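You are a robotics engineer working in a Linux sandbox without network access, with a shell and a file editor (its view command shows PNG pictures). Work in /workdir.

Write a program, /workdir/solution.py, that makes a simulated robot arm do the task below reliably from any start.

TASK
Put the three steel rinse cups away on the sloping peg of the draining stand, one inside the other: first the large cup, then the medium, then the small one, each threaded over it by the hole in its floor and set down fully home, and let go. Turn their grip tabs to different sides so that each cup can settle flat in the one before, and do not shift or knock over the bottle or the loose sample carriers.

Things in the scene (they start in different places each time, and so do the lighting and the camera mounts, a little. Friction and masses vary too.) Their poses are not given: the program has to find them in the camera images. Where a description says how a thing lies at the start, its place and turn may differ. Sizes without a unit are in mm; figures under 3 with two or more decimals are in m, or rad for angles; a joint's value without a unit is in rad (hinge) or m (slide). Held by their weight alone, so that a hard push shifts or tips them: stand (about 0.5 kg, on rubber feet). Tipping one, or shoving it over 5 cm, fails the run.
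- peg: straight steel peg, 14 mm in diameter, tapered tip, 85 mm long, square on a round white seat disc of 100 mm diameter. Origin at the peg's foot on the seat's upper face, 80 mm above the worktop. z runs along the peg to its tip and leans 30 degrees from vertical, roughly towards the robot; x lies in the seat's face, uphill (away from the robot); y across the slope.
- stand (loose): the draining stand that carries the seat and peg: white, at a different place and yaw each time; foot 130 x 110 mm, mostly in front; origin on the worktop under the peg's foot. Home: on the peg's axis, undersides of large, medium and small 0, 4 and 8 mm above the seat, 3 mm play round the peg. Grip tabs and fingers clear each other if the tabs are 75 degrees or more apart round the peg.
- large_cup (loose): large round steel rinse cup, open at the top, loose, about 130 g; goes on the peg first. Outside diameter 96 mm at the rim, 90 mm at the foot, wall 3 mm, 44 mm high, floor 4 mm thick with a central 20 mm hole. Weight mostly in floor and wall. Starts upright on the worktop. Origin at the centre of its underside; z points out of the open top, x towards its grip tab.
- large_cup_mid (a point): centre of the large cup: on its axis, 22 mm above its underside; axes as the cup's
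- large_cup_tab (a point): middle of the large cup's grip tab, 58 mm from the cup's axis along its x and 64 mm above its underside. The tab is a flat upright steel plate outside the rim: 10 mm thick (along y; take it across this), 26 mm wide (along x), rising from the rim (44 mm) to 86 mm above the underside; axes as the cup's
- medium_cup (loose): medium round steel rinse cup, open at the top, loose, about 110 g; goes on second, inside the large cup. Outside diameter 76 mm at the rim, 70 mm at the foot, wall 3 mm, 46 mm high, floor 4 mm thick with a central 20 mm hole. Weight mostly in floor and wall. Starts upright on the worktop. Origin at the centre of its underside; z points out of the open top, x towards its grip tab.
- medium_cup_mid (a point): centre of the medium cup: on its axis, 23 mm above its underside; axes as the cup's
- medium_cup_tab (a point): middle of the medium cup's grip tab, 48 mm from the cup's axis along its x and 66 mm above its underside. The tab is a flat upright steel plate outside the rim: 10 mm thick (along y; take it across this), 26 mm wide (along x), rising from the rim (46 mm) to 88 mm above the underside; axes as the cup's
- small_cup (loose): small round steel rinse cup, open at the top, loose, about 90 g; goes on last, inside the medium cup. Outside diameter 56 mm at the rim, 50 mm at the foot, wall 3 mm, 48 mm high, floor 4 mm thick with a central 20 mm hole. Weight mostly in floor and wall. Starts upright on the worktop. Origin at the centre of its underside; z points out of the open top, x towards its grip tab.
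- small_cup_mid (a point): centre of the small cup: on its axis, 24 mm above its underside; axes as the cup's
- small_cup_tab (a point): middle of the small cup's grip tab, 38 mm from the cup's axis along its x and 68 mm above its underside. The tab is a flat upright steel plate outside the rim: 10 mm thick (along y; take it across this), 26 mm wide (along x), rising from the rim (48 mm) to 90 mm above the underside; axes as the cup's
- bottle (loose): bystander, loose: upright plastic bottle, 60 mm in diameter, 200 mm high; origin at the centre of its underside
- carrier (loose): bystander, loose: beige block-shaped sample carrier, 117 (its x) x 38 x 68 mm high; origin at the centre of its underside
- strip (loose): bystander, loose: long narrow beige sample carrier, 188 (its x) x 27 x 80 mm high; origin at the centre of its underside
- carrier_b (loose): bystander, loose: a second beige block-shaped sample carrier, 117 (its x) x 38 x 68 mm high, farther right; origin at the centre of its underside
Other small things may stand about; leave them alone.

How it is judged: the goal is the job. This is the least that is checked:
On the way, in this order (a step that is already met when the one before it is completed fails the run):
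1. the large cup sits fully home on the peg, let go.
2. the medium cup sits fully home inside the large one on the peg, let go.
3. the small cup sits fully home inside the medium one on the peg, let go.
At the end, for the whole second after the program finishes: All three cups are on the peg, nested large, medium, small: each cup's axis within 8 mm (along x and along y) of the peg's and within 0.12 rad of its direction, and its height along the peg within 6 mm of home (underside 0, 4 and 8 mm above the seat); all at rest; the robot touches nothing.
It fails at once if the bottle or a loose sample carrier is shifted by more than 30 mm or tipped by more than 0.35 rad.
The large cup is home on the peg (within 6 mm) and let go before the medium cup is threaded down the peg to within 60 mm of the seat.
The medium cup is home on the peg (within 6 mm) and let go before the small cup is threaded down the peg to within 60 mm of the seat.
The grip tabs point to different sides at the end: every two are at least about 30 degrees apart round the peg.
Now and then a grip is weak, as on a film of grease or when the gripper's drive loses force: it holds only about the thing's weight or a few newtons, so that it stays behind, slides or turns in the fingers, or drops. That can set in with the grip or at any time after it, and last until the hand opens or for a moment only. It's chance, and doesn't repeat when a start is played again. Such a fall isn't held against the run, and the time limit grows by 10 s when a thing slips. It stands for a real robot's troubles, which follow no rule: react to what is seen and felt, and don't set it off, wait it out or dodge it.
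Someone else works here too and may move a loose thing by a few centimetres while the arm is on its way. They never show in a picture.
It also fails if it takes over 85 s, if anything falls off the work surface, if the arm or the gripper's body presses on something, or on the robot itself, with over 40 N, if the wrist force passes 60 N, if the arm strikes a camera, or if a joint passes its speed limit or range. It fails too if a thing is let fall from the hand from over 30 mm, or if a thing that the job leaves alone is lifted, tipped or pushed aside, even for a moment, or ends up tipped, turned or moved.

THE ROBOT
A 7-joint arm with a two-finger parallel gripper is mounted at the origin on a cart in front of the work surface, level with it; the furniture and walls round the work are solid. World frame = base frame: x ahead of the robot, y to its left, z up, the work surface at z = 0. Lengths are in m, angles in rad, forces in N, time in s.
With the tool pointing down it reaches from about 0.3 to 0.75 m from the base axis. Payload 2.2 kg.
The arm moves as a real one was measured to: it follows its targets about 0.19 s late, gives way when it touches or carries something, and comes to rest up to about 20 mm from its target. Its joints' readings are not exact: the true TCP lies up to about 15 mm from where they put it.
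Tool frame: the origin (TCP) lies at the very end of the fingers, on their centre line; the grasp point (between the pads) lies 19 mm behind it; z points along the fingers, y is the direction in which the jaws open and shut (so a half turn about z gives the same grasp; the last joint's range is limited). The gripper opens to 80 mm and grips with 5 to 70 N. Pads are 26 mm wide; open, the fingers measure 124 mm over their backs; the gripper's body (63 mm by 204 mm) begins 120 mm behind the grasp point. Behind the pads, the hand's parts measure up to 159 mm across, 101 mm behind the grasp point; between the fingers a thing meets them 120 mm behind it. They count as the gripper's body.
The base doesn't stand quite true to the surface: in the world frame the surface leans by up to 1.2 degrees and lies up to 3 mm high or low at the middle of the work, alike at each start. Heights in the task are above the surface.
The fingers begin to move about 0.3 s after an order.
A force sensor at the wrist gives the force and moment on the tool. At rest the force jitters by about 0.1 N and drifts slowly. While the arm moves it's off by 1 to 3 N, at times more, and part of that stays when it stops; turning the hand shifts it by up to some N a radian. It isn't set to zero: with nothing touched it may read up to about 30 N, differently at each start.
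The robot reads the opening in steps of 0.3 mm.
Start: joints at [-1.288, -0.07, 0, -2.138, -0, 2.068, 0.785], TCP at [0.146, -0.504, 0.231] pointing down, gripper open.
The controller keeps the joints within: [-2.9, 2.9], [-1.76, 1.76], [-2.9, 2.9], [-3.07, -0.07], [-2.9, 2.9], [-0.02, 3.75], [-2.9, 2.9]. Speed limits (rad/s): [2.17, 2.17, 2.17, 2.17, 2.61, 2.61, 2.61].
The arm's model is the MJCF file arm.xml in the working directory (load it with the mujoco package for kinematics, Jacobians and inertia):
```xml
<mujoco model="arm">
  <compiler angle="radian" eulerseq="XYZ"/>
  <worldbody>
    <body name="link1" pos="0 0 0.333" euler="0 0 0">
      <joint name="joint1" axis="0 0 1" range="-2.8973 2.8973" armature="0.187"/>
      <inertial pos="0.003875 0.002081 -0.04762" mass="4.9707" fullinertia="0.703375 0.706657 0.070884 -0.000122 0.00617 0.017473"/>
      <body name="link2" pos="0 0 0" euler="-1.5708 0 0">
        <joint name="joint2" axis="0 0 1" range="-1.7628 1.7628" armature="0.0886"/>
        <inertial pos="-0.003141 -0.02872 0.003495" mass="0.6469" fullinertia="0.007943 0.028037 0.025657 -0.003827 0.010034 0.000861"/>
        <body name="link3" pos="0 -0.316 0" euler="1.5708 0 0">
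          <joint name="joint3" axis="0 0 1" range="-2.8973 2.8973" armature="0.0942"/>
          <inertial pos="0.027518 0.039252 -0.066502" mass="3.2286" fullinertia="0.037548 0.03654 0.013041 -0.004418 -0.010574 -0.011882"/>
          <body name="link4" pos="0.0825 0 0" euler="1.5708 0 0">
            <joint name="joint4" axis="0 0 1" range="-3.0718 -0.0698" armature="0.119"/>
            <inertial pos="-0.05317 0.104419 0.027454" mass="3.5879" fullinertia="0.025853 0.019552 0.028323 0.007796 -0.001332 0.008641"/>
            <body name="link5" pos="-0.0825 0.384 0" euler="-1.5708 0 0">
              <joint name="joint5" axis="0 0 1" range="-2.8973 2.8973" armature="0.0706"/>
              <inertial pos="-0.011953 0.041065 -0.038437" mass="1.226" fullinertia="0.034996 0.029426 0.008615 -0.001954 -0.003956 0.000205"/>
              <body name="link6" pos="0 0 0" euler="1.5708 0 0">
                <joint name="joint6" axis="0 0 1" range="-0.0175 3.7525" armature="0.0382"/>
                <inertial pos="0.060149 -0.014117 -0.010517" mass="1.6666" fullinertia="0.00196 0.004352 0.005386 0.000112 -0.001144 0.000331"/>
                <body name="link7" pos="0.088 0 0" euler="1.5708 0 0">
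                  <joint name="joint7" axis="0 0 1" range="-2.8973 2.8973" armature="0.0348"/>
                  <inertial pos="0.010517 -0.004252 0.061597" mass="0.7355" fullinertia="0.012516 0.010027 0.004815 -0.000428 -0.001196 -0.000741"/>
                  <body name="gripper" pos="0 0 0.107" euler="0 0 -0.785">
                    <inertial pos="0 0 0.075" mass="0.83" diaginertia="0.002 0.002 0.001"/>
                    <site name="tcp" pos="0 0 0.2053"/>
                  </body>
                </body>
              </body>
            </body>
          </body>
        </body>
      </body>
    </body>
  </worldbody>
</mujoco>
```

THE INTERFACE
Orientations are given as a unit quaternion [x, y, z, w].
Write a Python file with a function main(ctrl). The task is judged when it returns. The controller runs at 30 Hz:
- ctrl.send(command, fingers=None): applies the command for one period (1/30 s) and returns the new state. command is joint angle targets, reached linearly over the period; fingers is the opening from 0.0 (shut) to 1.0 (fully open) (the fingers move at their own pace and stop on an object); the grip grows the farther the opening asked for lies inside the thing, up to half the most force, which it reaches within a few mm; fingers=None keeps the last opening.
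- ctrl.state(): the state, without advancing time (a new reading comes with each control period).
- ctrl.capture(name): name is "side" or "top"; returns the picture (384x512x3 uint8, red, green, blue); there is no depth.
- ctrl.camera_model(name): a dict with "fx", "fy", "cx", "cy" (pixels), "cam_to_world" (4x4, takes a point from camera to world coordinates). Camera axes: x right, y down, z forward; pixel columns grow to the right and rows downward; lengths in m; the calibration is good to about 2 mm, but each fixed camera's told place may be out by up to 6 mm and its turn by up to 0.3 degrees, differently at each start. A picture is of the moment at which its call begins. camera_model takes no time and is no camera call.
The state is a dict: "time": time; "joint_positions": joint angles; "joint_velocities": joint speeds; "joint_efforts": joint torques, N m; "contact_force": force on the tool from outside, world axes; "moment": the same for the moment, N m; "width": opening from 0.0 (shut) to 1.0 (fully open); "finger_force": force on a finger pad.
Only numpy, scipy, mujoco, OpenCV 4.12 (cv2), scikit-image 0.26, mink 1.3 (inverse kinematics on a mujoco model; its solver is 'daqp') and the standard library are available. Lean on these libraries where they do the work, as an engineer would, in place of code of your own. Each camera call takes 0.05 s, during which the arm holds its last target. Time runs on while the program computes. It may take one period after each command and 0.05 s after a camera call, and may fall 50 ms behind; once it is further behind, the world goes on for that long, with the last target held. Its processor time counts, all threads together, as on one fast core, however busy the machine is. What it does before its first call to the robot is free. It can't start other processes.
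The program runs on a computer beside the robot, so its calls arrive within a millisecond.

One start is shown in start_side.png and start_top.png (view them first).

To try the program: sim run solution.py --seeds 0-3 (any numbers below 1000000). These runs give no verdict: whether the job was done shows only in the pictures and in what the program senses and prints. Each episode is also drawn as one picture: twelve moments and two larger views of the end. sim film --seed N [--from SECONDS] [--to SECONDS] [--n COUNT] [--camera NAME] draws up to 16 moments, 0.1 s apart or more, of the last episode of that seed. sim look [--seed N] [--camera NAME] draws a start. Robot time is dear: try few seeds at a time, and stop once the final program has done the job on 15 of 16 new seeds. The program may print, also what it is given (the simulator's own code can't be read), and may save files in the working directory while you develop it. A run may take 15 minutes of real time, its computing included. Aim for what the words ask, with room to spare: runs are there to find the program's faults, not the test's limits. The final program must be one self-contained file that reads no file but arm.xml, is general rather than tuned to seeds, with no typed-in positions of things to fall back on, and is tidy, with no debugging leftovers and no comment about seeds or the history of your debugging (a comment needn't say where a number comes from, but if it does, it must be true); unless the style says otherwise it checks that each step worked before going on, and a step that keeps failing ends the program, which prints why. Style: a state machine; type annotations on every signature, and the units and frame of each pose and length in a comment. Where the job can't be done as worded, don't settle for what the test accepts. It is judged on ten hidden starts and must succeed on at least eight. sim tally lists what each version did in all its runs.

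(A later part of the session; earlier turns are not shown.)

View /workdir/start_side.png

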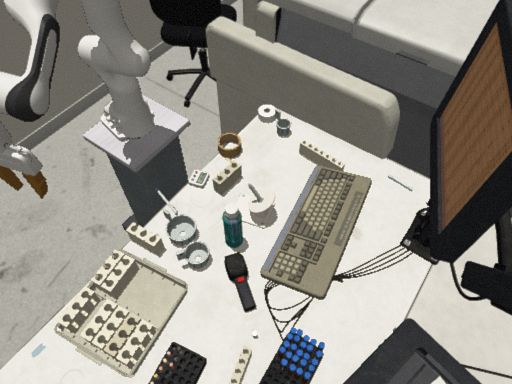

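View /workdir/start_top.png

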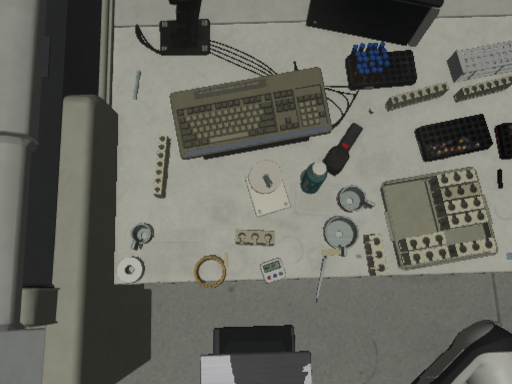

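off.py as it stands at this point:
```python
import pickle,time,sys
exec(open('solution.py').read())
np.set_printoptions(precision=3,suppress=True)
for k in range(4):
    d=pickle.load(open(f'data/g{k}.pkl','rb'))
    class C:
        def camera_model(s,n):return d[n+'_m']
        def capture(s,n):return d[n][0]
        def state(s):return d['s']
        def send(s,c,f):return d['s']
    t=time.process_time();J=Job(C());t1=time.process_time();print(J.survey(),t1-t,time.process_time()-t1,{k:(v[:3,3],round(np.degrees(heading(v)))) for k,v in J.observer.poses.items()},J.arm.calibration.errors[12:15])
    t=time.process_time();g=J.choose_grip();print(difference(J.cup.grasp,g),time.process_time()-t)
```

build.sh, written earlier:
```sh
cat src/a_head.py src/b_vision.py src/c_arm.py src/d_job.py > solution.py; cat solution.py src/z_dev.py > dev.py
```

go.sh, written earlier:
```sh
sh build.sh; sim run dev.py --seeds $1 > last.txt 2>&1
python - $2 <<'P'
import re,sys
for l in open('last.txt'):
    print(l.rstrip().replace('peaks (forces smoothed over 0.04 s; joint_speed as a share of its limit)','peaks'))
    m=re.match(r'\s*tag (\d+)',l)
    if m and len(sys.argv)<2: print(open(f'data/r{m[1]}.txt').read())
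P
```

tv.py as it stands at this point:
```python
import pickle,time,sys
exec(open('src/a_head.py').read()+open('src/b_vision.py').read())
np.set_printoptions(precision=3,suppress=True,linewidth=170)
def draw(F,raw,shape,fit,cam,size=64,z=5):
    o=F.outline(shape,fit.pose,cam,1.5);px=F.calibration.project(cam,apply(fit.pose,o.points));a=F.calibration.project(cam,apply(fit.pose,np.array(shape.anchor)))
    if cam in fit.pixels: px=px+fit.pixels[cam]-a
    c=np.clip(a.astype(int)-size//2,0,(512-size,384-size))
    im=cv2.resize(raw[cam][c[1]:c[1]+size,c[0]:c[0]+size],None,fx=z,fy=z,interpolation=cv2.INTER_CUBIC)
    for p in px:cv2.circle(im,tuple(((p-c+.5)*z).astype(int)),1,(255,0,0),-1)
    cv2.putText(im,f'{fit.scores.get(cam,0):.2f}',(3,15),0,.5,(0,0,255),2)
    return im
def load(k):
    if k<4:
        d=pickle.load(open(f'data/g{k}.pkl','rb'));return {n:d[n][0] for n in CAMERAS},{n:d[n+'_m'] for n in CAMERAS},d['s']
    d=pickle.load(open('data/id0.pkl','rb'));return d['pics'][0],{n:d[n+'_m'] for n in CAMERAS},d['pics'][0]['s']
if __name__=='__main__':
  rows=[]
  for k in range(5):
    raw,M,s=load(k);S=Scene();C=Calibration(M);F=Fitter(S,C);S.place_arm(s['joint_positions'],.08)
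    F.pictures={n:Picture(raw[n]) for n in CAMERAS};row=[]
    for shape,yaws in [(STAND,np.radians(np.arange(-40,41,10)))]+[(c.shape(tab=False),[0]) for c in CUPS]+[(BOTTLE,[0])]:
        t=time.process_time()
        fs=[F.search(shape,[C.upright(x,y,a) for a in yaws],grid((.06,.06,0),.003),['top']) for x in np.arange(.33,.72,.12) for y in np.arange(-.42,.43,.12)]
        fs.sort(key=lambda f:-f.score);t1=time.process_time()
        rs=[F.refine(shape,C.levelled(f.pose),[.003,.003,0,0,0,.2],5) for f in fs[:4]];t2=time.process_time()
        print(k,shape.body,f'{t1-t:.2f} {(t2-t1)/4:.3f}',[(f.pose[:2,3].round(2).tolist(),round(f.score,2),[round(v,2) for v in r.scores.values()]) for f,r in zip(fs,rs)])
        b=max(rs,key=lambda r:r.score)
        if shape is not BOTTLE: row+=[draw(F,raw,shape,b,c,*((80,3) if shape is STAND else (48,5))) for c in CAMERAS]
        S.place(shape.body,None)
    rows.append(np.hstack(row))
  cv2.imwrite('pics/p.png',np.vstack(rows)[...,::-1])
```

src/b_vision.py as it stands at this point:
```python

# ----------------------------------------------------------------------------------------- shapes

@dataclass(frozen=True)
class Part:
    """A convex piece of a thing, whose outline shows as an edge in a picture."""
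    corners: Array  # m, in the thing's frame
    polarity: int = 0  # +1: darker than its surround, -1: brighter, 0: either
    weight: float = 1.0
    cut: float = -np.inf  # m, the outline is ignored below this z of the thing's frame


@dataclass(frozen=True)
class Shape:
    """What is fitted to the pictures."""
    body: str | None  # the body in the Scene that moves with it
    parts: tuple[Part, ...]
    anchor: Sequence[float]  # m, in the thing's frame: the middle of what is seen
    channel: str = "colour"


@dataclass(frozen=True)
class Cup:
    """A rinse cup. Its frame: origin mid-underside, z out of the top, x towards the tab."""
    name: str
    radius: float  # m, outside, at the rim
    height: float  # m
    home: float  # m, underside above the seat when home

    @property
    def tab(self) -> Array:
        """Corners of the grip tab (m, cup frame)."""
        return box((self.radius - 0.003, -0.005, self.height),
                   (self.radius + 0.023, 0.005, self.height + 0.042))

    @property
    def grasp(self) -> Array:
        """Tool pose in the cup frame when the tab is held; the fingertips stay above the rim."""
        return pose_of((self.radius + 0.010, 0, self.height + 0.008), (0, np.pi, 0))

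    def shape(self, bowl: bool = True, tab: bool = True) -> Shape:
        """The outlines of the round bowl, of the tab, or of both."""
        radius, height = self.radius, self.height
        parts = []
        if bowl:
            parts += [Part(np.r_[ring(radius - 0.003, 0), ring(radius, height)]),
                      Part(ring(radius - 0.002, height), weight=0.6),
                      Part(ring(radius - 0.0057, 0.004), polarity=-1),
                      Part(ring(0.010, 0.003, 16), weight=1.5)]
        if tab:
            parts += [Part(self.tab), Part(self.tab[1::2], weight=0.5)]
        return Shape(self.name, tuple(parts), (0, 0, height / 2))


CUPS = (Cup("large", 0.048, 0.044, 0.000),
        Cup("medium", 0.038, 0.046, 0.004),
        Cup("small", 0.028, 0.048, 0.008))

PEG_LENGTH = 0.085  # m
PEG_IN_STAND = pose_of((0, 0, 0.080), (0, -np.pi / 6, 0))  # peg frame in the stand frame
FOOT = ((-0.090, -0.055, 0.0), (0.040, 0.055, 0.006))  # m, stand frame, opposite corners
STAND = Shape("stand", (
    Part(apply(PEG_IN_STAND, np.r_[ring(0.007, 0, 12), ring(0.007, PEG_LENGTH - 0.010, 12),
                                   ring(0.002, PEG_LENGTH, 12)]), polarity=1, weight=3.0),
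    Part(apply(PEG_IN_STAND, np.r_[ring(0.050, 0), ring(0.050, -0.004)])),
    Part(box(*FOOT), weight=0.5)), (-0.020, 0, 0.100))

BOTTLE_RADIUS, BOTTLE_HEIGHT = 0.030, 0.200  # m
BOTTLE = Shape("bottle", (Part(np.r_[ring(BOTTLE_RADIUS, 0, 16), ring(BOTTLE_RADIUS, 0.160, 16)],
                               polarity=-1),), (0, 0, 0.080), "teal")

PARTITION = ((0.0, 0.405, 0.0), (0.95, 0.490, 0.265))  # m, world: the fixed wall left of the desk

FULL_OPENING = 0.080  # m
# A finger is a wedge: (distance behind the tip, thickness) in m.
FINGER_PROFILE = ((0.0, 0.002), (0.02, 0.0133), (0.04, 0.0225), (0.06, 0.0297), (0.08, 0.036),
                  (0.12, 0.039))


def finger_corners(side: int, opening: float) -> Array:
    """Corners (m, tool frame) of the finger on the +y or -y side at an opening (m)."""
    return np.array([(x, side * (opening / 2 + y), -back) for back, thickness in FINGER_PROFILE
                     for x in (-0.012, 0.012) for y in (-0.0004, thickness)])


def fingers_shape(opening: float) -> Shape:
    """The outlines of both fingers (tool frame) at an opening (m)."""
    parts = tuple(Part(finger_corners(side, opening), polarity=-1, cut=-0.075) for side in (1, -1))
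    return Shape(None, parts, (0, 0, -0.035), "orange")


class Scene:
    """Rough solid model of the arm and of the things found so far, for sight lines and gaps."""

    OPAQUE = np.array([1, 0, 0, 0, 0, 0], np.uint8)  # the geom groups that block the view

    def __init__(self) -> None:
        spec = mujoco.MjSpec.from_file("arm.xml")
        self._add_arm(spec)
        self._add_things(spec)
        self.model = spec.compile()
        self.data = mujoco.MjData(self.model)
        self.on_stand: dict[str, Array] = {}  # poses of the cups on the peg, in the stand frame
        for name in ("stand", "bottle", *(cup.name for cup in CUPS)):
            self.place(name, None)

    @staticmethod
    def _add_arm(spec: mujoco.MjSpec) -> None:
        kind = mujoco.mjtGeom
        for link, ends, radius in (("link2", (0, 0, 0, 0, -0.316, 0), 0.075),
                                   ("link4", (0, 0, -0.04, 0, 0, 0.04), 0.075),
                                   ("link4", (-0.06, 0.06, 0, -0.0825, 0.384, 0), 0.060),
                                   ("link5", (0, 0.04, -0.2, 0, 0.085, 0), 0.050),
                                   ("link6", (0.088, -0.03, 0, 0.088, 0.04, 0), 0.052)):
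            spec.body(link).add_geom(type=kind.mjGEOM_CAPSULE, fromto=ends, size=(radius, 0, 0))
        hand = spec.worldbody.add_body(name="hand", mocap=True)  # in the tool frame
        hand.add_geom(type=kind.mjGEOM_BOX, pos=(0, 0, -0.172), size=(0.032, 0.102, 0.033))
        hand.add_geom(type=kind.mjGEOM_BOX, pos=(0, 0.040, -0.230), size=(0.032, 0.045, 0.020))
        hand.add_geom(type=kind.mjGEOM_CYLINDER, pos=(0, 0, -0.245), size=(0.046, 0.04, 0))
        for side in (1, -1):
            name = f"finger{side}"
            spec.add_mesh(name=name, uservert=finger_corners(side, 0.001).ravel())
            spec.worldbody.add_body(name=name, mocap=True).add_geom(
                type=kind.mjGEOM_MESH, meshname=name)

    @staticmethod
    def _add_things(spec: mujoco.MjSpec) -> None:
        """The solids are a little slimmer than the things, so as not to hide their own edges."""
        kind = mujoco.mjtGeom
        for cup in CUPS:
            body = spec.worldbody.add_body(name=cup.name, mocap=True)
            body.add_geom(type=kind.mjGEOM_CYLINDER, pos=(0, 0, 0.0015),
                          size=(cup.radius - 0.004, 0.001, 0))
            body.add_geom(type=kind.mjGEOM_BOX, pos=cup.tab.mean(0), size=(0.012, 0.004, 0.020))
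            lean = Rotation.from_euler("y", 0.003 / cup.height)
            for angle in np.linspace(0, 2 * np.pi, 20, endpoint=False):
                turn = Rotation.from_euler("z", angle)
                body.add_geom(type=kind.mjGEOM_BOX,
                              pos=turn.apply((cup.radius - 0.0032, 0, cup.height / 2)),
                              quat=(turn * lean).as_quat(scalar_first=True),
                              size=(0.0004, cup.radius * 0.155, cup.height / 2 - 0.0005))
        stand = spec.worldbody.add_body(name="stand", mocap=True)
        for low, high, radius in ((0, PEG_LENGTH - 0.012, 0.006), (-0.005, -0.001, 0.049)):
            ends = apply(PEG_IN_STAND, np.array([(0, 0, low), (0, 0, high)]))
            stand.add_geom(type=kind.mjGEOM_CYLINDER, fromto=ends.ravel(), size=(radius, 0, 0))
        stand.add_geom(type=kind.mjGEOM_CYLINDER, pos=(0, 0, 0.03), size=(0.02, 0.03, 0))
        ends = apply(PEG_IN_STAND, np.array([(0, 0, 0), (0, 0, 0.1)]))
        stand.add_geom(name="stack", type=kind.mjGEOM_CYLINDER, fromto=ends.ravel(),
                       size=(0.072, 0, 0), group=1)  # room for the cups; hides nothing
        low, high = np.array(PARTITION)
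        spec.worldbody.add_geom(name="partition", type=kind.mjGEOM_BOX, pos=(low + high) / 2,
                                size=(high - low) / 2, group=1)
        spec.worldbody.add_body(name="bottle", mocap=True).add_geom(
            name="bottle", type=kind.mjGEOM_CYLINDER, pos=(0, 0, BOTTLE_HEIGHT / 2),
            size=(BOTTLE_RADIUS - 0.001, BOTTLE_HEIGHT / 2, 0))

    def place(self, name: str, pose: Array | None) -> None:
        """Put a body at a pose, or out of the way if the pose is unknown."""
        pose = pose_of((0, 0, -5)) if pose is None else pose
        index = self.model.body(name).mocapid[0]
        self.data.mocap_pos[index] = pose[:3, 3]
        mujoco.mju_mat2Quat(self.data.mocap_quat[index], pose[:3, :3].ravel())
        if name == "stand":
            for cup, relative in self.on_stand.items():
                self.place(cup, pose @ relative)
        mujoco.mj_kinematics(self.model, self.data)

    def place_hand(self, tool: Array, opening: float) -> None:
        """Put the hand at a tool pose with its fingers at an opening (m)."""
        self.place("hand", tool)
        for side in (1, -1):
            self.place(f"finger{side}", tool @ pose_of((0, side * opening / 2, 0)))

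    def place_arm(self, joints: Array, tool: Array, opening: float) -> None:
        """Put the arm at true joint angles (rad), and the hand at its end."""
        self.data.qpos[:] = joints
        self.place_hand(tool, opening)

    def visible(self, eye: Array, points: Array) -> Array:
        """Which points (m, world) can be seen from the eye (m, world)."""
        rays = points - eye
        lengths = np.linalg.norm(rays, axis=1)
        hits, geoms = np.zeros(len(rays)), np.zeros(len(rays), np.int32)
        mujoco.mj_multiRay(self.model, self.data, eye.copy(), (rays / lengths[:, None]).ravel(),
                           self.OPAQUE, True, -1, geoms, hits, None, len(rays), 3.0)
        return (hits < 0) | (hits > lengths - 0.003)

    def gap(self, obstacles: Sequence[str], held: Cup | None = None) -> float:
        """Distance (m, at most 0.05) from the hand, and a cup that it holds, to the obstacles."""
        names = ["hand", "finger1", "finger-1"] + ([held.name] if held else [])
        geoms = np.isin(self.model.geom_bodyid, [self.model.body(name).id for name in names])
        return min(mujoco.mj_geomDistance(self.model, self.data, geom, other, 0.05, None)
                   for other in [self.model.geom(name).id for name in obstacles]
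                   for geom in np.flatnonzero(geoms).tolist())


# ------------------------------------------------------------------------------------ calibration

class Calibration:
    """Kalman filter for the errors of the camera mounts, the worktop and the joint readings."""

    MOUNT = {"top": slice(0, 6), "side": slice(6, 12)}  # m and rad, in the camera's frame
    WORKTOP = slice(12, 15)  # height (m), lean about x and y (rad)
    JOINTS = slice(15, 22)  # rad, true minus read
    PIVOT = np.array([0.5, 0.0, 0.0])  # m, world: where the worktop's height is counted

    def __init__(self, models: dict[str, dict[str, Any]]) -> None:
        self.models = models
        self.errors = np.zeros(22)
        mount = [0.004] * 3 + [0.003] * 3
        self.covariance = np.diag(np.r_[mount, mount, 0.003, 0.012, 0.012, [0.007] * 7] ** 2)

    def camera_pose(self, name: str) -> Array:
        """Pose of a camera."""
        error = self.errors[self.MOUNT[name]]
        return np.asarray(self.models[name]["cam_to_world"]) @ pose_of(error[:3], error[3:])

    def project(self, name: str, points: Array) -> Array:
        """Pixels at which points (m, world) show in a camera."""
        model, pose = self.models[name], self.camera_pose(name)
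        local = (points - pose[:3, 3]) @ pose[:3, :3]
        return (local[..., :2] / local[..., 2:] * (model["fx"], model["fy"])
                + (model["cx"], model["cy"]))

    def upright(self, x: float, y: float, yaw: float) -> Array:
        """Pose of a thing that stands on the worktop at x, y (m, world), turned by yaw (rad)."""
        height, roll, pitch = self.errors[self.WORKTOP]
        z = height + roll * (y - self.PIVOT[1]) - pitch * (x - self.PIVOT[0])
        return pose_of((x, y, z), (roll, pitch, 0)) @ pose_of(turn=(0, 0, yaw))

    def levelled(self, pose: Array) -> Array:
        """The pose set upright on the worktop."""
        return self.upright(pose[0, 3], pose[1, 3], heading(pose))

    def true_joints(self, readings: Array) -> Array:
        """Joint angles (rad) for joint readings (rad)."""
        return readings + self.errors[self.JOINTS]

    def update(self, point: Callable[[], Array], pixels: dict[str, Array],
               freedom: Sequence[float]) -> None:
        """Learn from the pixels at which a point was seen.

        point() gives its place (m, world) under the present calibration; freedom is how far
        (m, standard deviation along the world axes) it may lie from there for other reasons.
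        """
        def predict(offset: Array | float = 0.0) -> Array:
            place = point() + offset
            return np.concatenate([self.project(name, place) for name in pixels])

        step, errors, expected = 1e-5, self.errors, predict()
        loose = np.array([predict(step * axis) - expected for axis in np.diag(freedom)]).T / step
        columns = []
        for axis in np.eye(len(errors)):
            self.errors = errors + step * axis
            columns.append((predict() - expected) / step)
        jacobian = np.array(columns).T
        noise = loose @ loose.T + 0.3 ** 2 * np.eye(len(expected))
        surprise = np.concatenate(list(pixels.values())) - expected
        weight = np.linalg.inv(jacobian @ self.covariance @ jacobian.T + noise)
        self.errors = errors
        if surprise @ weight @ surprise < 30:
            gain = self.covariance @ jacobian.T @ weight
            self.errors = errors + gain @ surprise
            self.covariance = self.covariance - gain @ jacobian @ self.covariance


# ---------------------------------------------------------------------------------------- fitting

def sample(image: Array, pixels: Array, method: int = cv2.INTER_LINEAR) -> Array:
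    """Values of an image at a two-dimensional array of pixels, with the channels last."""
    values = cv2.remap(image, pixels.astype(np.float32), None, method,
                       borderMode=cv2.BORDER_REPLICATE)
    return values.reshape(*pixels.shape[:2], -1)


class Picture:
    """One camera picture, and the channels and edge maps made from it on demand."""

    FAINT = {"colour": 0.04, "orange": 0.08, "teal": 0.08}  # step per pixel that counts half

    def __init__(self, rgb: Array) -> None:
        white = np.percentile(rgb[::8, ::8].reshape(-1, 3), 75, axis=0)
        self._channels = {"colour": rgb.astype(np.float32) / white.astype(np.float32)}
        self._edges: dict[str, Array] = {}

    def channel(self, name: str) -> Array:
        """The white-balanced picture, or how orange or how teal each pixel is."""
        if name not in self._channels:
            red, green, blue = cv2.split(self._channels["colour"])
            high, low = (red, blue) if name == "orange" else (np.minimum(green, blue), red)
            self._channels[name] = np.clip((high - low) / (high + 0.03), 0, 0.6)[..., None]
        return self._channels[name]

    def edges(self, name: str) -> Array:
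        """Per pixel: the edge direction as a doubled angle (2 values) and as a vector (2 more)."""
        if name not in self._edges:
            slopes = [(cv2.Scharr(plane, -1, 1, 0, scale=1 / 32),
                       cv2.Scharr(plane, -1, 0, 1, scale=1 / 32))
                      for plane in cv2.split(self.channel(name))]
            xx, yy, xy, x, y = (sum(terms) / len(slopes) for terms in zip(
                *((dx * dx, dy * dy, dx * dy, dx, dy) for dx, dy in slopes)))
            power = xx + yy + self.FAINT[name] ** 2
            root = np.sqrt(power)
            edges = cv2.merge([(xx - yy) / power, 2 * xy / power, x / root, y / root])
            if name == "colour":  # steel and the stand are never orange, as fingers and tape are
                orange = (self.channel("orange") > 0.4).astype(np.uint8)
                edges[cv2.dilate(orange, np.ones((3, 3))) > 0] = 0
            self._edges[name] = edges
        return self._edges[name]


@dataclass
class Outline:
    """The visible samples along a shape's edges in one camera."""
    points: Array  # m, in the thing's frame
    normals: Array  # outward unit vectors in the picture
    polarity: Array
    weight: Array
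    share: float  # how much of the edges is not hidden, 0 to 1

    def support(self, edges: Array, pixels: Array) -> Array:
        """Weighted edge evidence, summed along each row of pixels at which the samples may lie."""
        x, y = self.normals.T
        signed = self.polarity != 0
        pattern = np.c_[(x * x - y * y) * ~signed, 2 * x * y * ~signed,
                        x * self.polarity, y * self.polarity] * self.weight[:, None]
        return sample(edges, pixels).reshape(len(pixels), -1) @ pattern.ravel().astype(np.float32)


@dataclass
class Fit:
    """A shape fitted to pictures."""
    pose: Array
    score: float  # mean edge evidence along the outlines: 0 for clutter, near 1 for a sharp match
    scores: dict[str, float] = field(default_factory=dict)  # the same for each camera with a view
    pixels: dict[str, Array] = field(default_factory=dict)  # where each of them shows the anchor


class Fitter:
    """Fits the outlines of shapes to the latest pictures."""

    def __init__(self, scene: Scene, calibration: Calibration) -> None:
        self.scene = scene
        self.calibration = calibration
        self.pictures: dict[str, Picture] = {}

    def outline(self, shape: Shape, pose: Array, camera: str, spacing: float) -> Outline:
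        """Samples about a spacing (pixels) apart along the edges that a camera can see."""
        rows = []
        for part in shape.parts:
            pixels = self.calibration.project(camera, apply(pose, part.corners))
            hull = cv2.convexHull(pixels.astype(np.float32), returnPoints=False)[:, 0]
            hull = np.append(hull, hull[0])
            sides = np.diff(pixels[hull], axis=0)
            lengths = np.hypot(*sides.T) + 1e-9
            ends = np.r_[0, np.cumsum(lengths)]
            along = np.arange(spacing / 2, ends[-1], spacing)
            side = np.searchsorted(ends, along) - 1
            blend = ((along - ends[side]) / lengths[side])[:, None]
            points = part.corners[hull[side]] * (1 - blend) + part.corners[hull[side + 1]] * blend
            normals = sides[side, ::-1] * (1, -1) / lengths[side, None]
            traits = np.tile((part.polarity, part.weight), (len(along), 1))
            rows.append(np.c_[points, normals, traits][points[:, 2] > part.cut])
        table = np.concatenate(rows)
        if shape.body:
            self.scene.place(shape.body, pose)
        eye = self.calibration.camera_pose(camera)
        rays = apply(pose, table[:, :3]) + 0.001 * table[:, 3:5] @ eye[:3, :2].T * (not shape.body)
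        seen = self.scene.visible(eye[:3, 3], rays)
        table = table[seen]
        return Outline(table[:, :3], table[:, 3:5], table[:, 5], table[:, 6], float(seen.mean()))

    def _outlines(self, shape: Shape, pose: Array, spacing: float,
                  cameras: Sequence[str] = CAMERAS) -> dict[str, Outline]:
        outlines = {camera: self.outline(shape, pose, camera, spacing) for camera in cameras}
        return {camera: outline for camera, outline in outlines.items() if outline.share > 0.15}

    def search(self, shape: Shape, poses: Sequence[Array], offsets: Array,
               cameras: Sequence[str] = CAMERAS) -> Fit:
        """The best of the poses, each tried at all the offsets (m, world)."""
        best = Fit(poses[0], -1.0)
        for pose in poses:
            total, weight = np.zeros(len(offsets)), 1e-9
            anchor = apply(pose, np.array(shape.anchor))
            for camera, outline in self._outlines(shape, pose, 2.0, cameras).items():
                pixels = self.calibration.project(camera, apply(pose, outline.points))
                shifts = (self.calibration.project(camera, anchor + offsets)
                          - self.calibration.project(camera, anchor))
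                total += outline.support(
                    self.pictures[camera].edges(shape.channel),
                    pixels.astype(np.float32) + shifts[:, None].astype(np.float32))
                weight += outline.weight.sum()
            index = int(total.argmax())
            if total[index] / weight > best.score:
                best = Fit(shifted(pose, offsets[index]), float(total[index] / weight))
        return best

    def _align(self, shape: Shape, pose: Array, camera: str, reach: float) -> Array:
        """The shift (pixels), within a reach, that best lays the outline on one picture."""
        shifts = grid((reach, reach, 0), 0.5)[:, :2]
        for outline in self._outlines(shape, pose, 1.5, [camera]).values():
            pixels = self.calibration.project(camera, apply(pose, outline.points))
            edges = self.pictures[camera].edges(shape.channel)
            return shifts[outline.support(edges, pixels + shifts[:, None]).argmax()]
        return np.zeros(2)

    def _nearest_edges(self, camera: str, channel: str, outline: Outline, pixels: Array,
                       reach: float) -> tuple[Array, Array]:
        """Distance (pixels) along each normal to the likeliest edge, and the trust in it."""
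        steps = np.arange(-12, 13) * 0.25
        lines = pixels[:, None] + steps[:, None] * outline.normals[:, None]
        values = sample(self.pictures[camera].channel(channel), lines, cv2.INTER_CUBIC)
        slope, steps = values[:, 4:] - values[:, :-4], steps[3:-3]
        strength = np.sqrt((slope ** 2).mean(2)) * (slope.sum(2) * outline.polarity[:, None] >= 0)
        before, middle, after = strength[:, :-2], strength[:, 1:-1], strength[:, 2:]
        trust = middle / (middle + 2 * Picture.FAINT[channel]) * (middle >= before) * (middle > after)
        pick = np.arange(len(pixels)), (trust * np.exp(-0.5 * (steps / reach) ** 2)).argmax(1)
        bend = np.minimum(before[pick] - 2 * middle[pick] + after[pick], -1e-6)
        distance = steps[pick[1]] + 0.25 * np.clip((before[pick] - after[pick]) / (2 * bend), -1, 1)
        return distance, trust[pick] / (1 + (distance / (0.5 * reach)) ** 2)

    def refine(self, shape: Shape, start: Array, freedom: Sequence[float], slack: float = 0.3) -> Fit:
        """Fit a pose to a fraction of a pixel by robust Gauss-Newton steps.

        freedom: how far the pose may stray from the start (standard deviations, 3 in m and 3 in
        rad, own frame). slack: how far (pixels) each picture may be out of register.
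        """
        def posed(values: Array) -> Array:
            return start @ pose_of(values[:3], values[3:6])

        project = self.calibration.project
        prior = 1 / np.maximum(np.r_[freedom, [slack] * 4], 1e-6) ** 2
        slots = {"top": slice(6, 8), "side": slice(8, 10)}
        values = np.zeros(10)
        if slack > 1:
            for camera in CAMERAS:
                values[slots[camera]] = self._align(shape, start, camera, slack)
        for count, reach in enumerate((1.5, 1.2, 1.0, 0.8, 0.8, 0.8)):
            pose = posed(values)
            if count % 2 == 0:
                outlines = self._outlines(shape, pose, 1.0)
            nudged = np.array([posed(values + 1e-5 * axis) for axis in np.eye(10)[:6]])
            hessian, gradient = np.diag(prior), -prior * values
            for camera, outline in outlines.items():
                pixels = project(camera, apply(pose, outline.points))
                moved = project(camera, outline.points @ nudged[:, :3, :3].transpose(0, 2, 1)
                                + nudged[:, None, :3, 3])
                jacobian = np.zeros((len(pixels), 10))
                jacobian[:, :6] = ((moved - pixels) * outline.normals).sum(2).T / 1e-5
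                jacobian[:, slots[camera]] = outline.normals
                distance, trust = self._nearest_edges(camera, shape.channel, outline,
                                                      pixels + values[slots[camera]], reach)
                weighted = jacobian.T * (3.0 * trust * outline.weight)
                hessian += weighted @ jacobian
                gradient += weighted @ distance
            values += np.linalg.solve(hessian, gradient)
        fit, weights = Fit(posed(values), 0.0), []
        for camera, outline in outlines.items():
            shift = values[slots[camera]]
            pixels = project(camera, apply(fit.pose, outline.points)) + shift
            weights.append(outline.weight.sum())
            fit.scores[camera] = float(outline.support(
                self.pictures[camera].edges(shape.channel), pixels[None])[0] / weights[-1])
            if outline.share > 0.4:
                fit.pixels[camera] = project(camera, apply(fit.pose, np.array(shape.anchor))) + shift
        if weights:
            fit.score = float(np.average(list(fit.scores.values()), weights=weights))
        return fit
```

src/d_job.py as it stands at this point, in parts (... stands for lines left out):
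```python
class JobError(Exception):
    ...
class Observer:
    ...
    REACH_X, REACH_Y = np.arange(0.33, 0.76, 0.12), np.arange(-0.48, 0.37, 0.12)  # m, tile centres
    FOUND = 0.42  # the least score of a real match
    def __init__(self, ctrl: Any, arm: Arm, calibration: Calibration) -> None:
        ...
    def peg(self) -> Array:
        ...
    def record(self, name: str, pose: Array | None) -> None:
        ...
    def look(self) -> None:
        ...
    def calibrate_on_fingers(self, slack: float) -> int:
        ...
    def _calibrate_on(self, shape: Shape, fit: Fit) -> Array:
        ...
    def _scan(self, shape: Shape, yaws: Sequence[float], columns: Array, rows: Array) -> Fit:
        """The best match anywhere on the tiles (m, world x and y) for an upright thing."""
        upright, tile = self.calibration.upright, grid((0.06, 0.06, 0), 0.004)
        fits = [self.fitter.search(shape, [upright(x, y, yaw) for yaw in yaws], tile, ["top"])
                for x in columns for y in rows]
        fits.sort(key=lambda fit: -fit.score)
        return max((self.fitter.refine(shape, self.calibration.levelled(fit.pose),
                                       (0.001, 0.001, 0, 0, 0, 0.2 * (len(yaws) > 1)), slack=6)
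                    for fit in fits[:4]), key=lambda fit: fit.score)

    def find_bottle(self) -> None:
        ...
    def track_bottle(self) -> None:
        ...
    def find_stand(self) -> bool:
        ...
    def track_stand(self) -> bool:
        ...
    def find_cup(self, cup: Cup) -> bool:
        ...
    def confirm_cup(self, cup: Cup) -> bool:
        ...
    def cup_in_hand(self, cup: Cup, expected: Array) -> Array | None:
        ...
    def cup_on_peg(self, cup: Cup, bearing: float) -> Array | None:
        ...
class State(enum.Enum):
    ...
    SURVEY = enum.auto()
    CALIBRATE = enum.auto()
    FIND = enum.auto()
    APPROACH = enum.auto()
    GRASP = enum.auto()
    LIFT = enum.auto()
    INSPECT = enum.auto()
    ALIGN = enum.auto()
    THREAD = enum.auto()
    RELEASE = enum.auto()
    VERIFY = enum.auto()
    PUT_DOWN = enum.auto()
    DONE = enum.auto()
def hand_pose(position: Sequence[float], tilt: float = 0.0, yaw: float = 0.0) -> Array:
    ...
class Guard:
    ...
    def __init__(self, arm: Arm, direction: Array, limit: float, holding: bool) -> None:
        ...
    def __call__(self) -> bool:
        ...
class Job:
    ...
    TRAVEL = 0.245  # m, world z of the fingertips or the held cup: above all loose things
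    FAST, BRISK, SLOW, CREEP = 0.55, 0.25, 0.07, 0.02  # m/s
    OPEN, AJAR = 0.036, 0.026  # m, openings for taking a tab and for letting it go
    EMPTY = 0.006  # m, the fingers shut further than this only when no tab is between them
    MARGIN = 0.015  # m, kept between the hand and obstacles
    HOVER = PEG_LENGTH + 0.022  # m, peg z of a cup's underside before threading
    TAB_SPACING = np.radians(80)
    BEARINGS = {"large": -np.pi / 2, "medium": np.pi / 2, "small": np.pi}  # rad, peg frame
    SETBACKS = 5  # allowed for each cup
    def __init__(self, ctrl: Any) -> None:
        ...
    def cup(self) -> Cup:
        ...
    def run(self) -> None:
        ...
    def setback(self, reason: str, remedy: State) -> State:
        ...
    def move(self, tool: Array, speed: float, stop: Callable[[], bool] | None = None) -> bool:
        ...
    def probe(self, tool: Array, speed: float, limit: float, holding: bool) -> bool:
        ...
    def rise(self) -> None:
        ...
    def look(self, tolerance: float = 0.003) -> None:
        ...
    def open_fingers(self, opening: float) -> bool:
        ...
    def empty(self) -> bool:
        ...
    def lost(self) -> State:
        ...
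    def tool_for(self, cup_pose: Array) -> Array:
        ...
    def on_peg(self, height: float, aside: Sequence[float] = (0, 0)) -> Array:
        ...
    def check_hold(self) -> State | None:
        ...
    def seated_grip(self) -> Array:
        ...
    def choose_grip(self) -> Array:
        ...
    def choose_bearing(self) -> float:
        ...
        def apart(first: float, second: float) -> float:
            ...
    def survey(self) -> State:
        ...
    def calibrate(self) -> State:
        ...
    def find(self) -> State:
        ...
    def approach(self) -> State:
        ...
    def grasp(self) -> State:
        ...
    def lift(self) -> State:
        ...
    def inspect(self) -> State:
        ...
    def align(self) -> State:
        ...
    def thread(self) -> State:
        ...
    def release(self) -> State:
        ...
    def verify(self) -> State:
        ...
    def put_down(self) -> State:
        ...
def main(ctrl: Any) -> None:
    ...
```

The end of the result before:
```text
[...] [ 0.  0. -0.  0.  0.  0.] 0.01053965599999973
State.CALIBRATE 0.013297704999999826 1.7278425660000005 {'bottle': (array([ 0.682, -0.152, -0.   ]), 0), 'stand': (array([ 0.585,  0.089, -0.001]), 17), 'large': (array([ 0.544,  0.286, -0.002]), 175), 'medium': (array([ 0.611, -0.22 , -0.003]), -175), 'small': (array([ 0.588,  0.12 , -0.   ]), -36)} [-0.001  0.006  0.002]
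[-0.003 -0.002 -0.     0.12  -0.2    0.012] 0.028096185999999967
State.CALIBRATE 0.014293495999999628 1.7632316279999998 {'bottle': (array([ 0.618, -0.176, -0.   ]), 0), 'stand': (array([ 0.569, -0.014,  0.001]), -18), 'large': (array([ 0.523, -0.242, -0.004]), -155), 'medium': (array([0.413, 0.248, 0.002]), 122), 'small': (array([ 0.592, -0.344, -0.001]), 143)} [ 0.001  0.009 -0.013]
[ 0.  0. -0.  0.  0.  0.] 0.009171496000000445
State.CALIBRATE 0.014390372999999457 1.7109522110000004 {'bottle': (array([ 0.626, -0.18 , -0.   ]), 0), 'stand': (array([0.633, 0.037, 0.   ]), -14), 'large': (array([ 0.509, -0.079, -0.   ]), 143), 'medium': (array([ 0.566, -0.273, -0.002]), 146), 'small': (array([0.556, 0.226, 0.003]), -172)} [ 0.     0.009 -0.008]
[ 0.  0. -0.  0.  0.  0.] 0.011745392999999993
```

```bash
cd /workdir; cat > t2.py <<'E'
from tv import *
out=[]
for k in(1,3,4):
    raw,M,s=load(k);r=[]
    for n,sl in(('top',np.s_[130:310,100:410]),('side',np.s_[100:280,110:350])):
        P=Picture(raw[n]);o=P.channel('orange')[...,0];im=raw[n].copy();im[o>.3]=(0,0,255);im[o>.4]=(0,255,0);im[o>.5]=(255,0,0);r.append(im[sl])
        print(np.percentile(raw[n][::8, ::8].reshape(-1, 3), 75, axis=0))
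    out.append(np.hstack(r))
cv2.imwrite('pics/p.png',cv2.resize(np.vstack(out),None,fx=3,fy=3,interpolation=0)[...,::-1])
E
python t2.py
```

View /workdir/pics/p.png

```text
[183. 173. 149.]
[214.25 202.   183.  ]
[193. 186. 170.]
[226. 222. 211.]
[184. 192. 197.]
[195.25 197.   196.  ]
```

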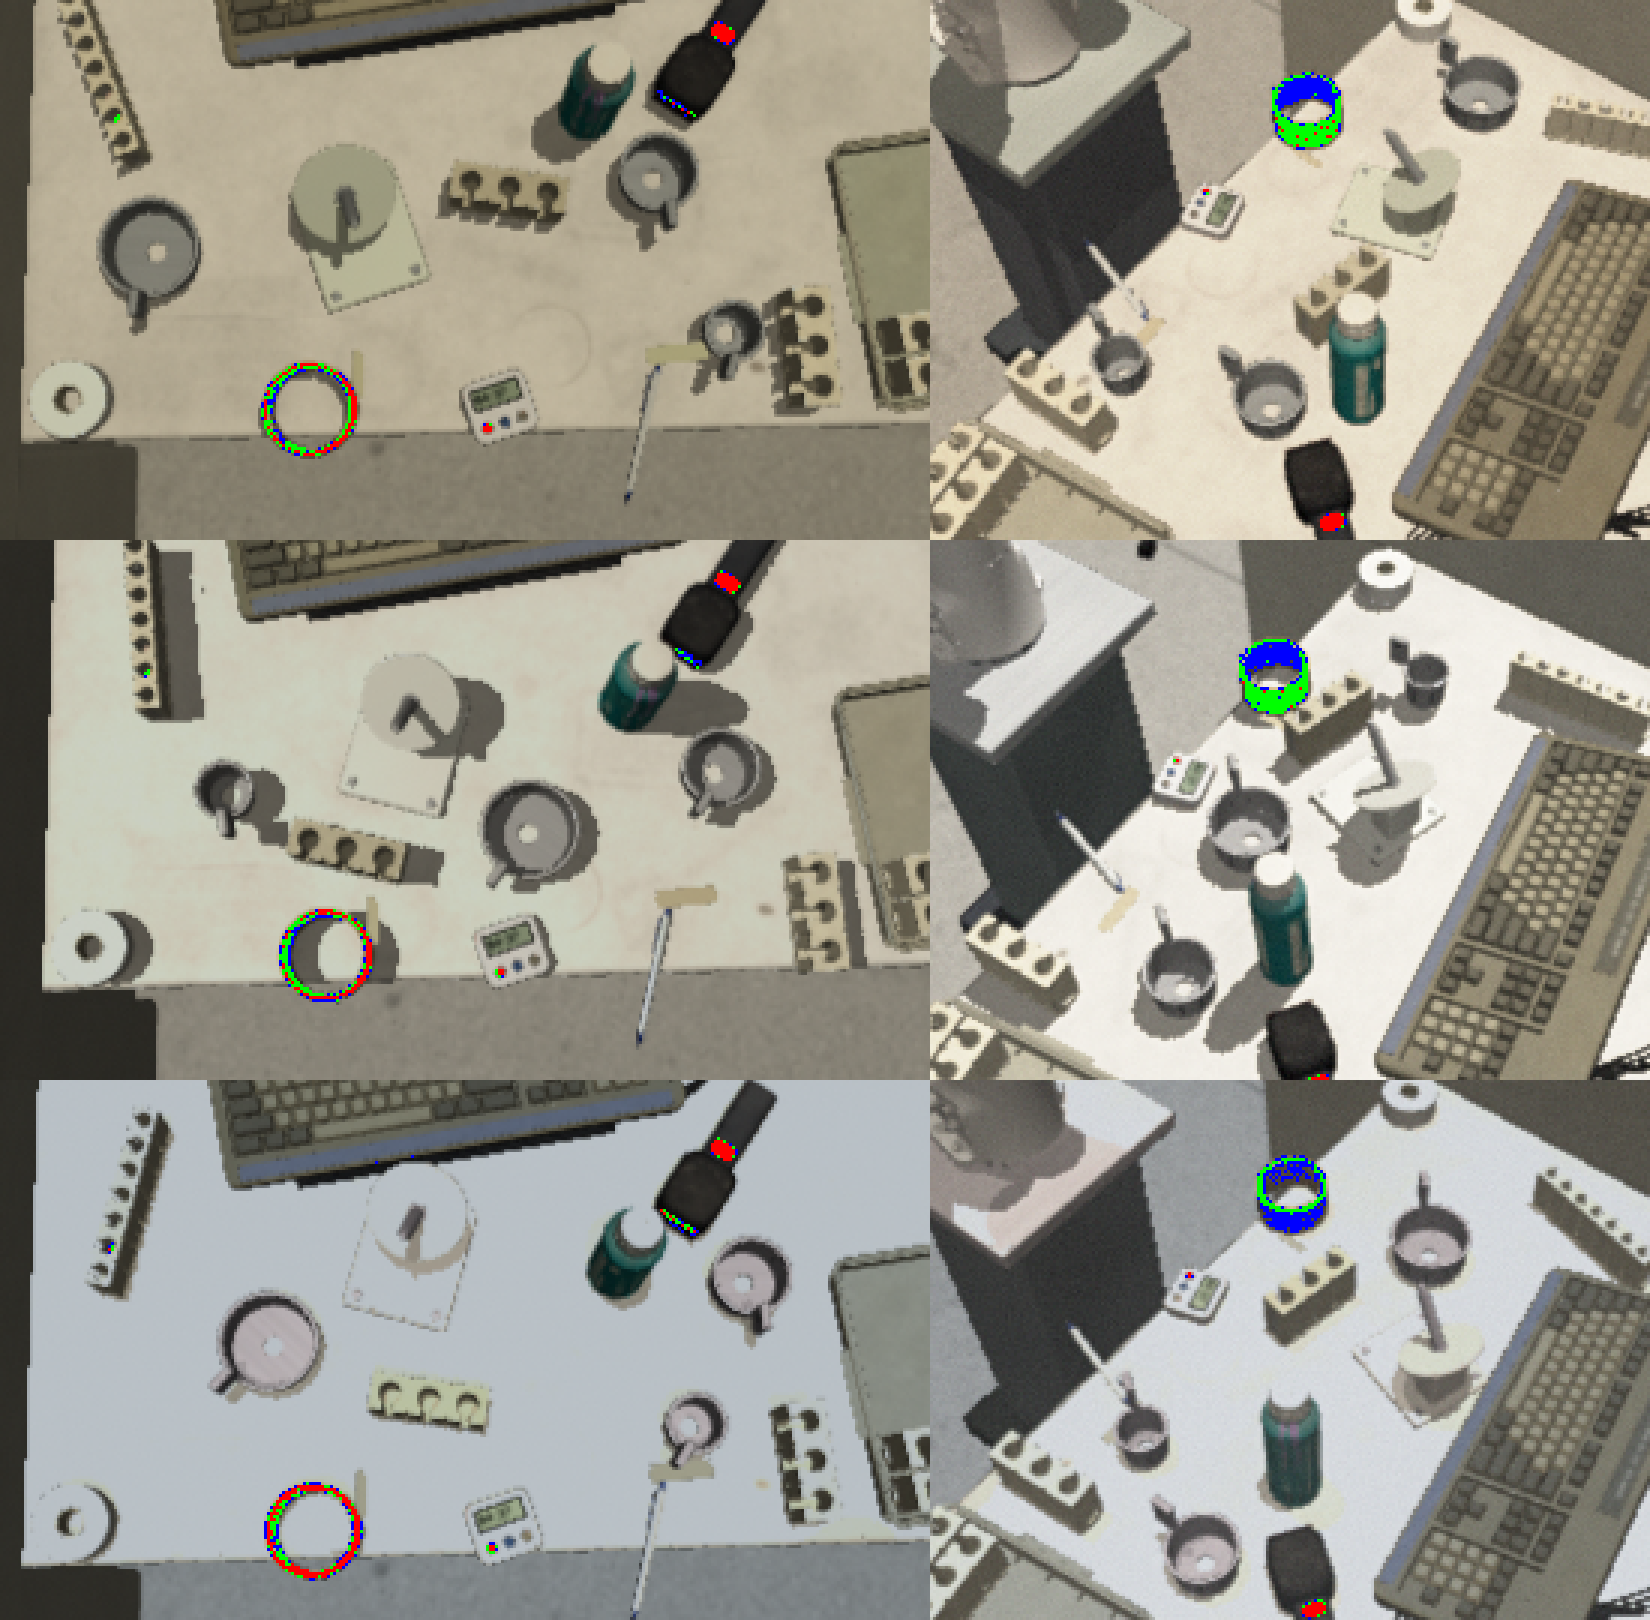

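```bash
cd /workdir; python - <<'E'
s=open('src/b_vision.py').read()
s=s.replace('self.channel("orange") > 0.4','self.channel("orange") > 0.35')
s=s.replace('''    def visible(self, eye: Array, points: Array) -> Array:
        """Which points (m, world) can be seen from the eye (m, world)."""''','''    def visible(self, eye: Array, points: Array, only: str | None) -> Array:
        """Which points (m, world) the eye (m, world) sees; only: heed this body alone."""''')
s=s.replace('''        return (hits < 0) |''','''        if only is not None:
            hits[self.model.geom_bodyid[geoms] != self.model.body(only).id] = -1
        return (hits < 0) |''')
s=s.replace('''    def outline(self, shape: Shape, pose: Array, camera: str, spacing: float) -> Outline:
        """Samples about a spacing (pixels) apart along the edges that a camera can see."""''','''    def outline(self, shape: Shape, pose: Array, camera: str, spacing: float,
                alone: bool = False) -> Outline:
        """Samples a spacing (pixels) apart along the edges that a camera can see.

        alone: as if nothing else stood in the way.
        """''')
s=s.replace('''        rays = apply(pose, table[:, :3]) + 0.001 * table[:, 3:5] @ eye[:3, :2].T * (not shape.body)
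        seen = self.scene.visible(eye[:3, 3], rays)
''','''        points = apply(pose, table[:, :3])
        if shape.channel == "orange":  # look just past the fingers, whose solids are full size
            points += 0.001 * table[:, 3:5] @ eye[:3, :2].T
        seen = self.scene.visible(eye[:3, 3], points, shape.body if alone else None)
''')
s=s.replace('''                  cameras: Sequence[str] = CAMERAS) -> dict[str, Outline]:
        outlines = {camera: self.outline(shape, pose, camera, spacing) for camera in cameras}''','''                  cameras: Sequence[str] = CAMERAS, alone: bool = False) -> dict[str, Outline]:
        outlines = {name: self.outline(shape, pose, name, spacing, alone) for name in cameras}''')
s=s.replace('''               cameras: Sequence[str] = CAMERAS) -> Fit:''','''               cameras: Sequence[str] = CAMERAS, alone: bool = False) -> Fit:''').replace("pose, 2.0, cameras).items()","pose, 2.0, cameras, alone).items()")
s=s.replace("outline.share > 0.15","outline.share > 0.2")
open('src/b_vision.py','w').write(s)
s=open('src/d_job.py').read()
s=s.replace('''tile, ["top"])
                for x in columns for y in rows]''','''tile, ["top"],
                                   alone=True) for x in columns for y in rows]''')
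s=s.replace("for fit in fits[:4]), key=lambda fit: fit.score)",'for fit in fits[:4]), key=lambda fit: fit.score * ("top" in fit.pixels))')
open('src/d_job.py','w').write(s)
E
sh build.sh; OMP_NUM_THREADS=1 python off.py | cut -c1-400; sh go.sh 0
```

```text
State.CALIBRATE 0.010983194999999946 1.207714228 {'bottle': (array([ 0.666, -0.18 , -0.   ]), 0), 'stand': (array([ 0.65 , -0.068, -0.   ]), 2), 'large': (array([ 0.533, -0.245, -0.003]), 144), 'medium': (array([ 0.475, -0.131, -0.002]), -177), 'small': (array([0.492, 0.215, 0.001]), -130)} [ 0.     0.002 -0.023]
[ 0.  0. -0.  0.  0.  0.] 0.005154726999999859
State.CALIBRATE 0.008484063000000042 1.2011385259999998 {'bottle': (array([ 0.682, -0.152, -0.   ]), 0), 'stand': (array([ 0.585,  0.089, -0.001]), 17), 'large': (array([ 0.544,  0.286, -0.002]), 175), 'medium': (array([ 0.611, -0.22 , -0.003]), -175), 'small': (array([ 0.454, -0.287, -0.003]), 162)} [-0.001  0.006 -0.002]
[-0.003 -0.002 -0.     0.12  -0.2    0.012] 0.016215508000000156
State.CALIBRATE 0.013452587999999821 1.709561034 {'bottle': (array([ 0.618, -0.176, -0.   ]), 0), 'stand': (array([ 0.569, -0.014,  0.001]), -18), 'large': (array([ 0.523, -0.242, -0.004]), -155), 'medium': (array([0.413, 0.248, 0.002]), 122), 'small': (array([ 0.592, -0.344, -0.001]), 143)} [ 0.001  0.009 -0.013]
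[ 0.  0. -0.  0.  0.  0.] 0.008077941999999894
State.CALIBRATE 0.0128072450000003 1.6920362070000001 {'bottle': (array([ 0.626, -0.18 , -0.   ]), 0), 'stand': (array([0.633, 0.037, 0.   ]), -14), 'large': (array([ 0.509, -0.079, -0.   ]), 143), 'medium': (array([ 0.566, -0.273, -0.002]), 146), 'small': (array([0.556, 0.226, 0.003]), -172)} [ 0.     0.009 -0.008]
[ 0.  0. -0.  0.  0.  0.] 0.009726260999999958
seed 0: ran (63.46 s, 2.69 s of it while the program computed)
  peaks: {'wrist_N': 6.08, 'joint_speed': 0.66}
  printed:
    medium cup: it is not seen in the hand; next: put_down
    medium cup: it has been moved; next: find
    medium cup: it has been moved; next: find
    medium cup: it has been moved; next: find
    medium cup: it has been moved; next: find
    Stopped: medium cup: too many failed tries, the last because it has been moved
    tag 336249
  0.0 survey   {'bottle': ([0.618, -0.176], 0), 'stand': ([0.569, -0.014], -18), 'large': ([0.523, -0.242], -155), 'medium': ([0.413, 0.248], 123), 'small': ([0.592, -0.344], 143)} 
  0.9 calibrate  fing:t0.93/s0.94 fing:t0.92/s0.94
  4.4 approach d[ 2.6  1.8 -0.6  0.6  0.3 -1. ] grip[0. 0. 0.] fing:s0.88 larg:t0.48/s0.53
  7.2 grasp     
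  8.9 lift     held[ 0.3 -1.8  0.6  0.1  0.5  0. ] larg:t0.82/s0.57 larg:t0.83/s0.58
 11.3 inspect  held[-0.1 -1.   0.3  0.5 -0.1 -0.2] stand[ 1.2 -0.6 -2.4 -0.1] fing:t0.93/s0.77 larg:t0.61/s0.40 larg:t0.61/s0.42 stan:t0.58/s0.63
 13.1 align    held[-0.2 -2.1  1.2  0.4  0.6 -0.3] b270 stand[ 0.8  0.1 -0.2 -0.1] larg:t0.74/s0.36 larg:t0.74/s0.39 stan:t0.48/s0.59
 14.3 thread   at[ 1.2  0.5 -0.6] Fmax[1.  0.9 4. ] Fend[-0.7 -0.8  3.7] 
 18.2 release   
 20.1 verify   pos[-2.7  1.5  0.9] tilt1.1 b-81 larg:t0.62/s0.54
 20.2 approach d[ 2.5 -1.  -4.5  0.  -0.1  0.3] grip[  0.  -11.5   0. ] fing:s0.92 medi:t0.30/s0.38
 23.6 grasp     
 25.4 lift     held[-0.  0.  0.  0.  0.  0.] medi:t0.19/s0.33 medi:t0.23/s0.30
 26.3 put_down  
 28.4 find     {'small': ([0.592, -0.344], 143), 'large': ([0.567, -0.013], -101), 'bottle': ([0.618, -0.176], 0), 'stand': ([0.569, -0.014], -18), 'medium': ([0.413, 0.25], 123)} 
 32.3 approach  fing:s0.93 medi:t0.37/s0.29
 35.3 find     {'small': ([0.592, -0.344], 143), 'large': ([0.567, -0.013], -101), 'bottle': ([0.618, -0.176], 0), 'stand': ([0.569, -0.013], -18), 'medium': ([0.413, 0.251], 123)} 
 38.9 approach  fing:s0.91 medi:t0.27/s0.37
 42.0 find     {'small': ([0.592, -0.344], 143), 'large': ([0.567, -0.013], -101), 'bottle': ([0.618, -0.176], 0), 'stand': ([0.569, -0.013], -18), 'medium': ([0.413, 0.251], 123)} 
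 45.6 approach  fing:s0.90 medi:t0.36/s0.29
 48.7 find     {'small': ([0.592, -0.344], 143), 'large': ([0.567, -0.013], -101), 'bottle': ([0.618, -0.176], 0), 'stand': ([0.569, -0.013], -18), 'medium': ([0.413, 0.251], 123)} 
 52.3 approach  fing:s0.90 medi:t0.36/s0.29
 55.4 find     {'small': ([0.592, -0.344], 143), 'large': ([0.567, -0.013], -101), 'bottle': ([0.618, -0.176], 0), 'stand': ([0.569, -0.013], -18), 'medium': ([0.413, 0.251], 123)} 

seed 0 drawn, picture: /workdir/pics/film_6_0.png
1 run
```

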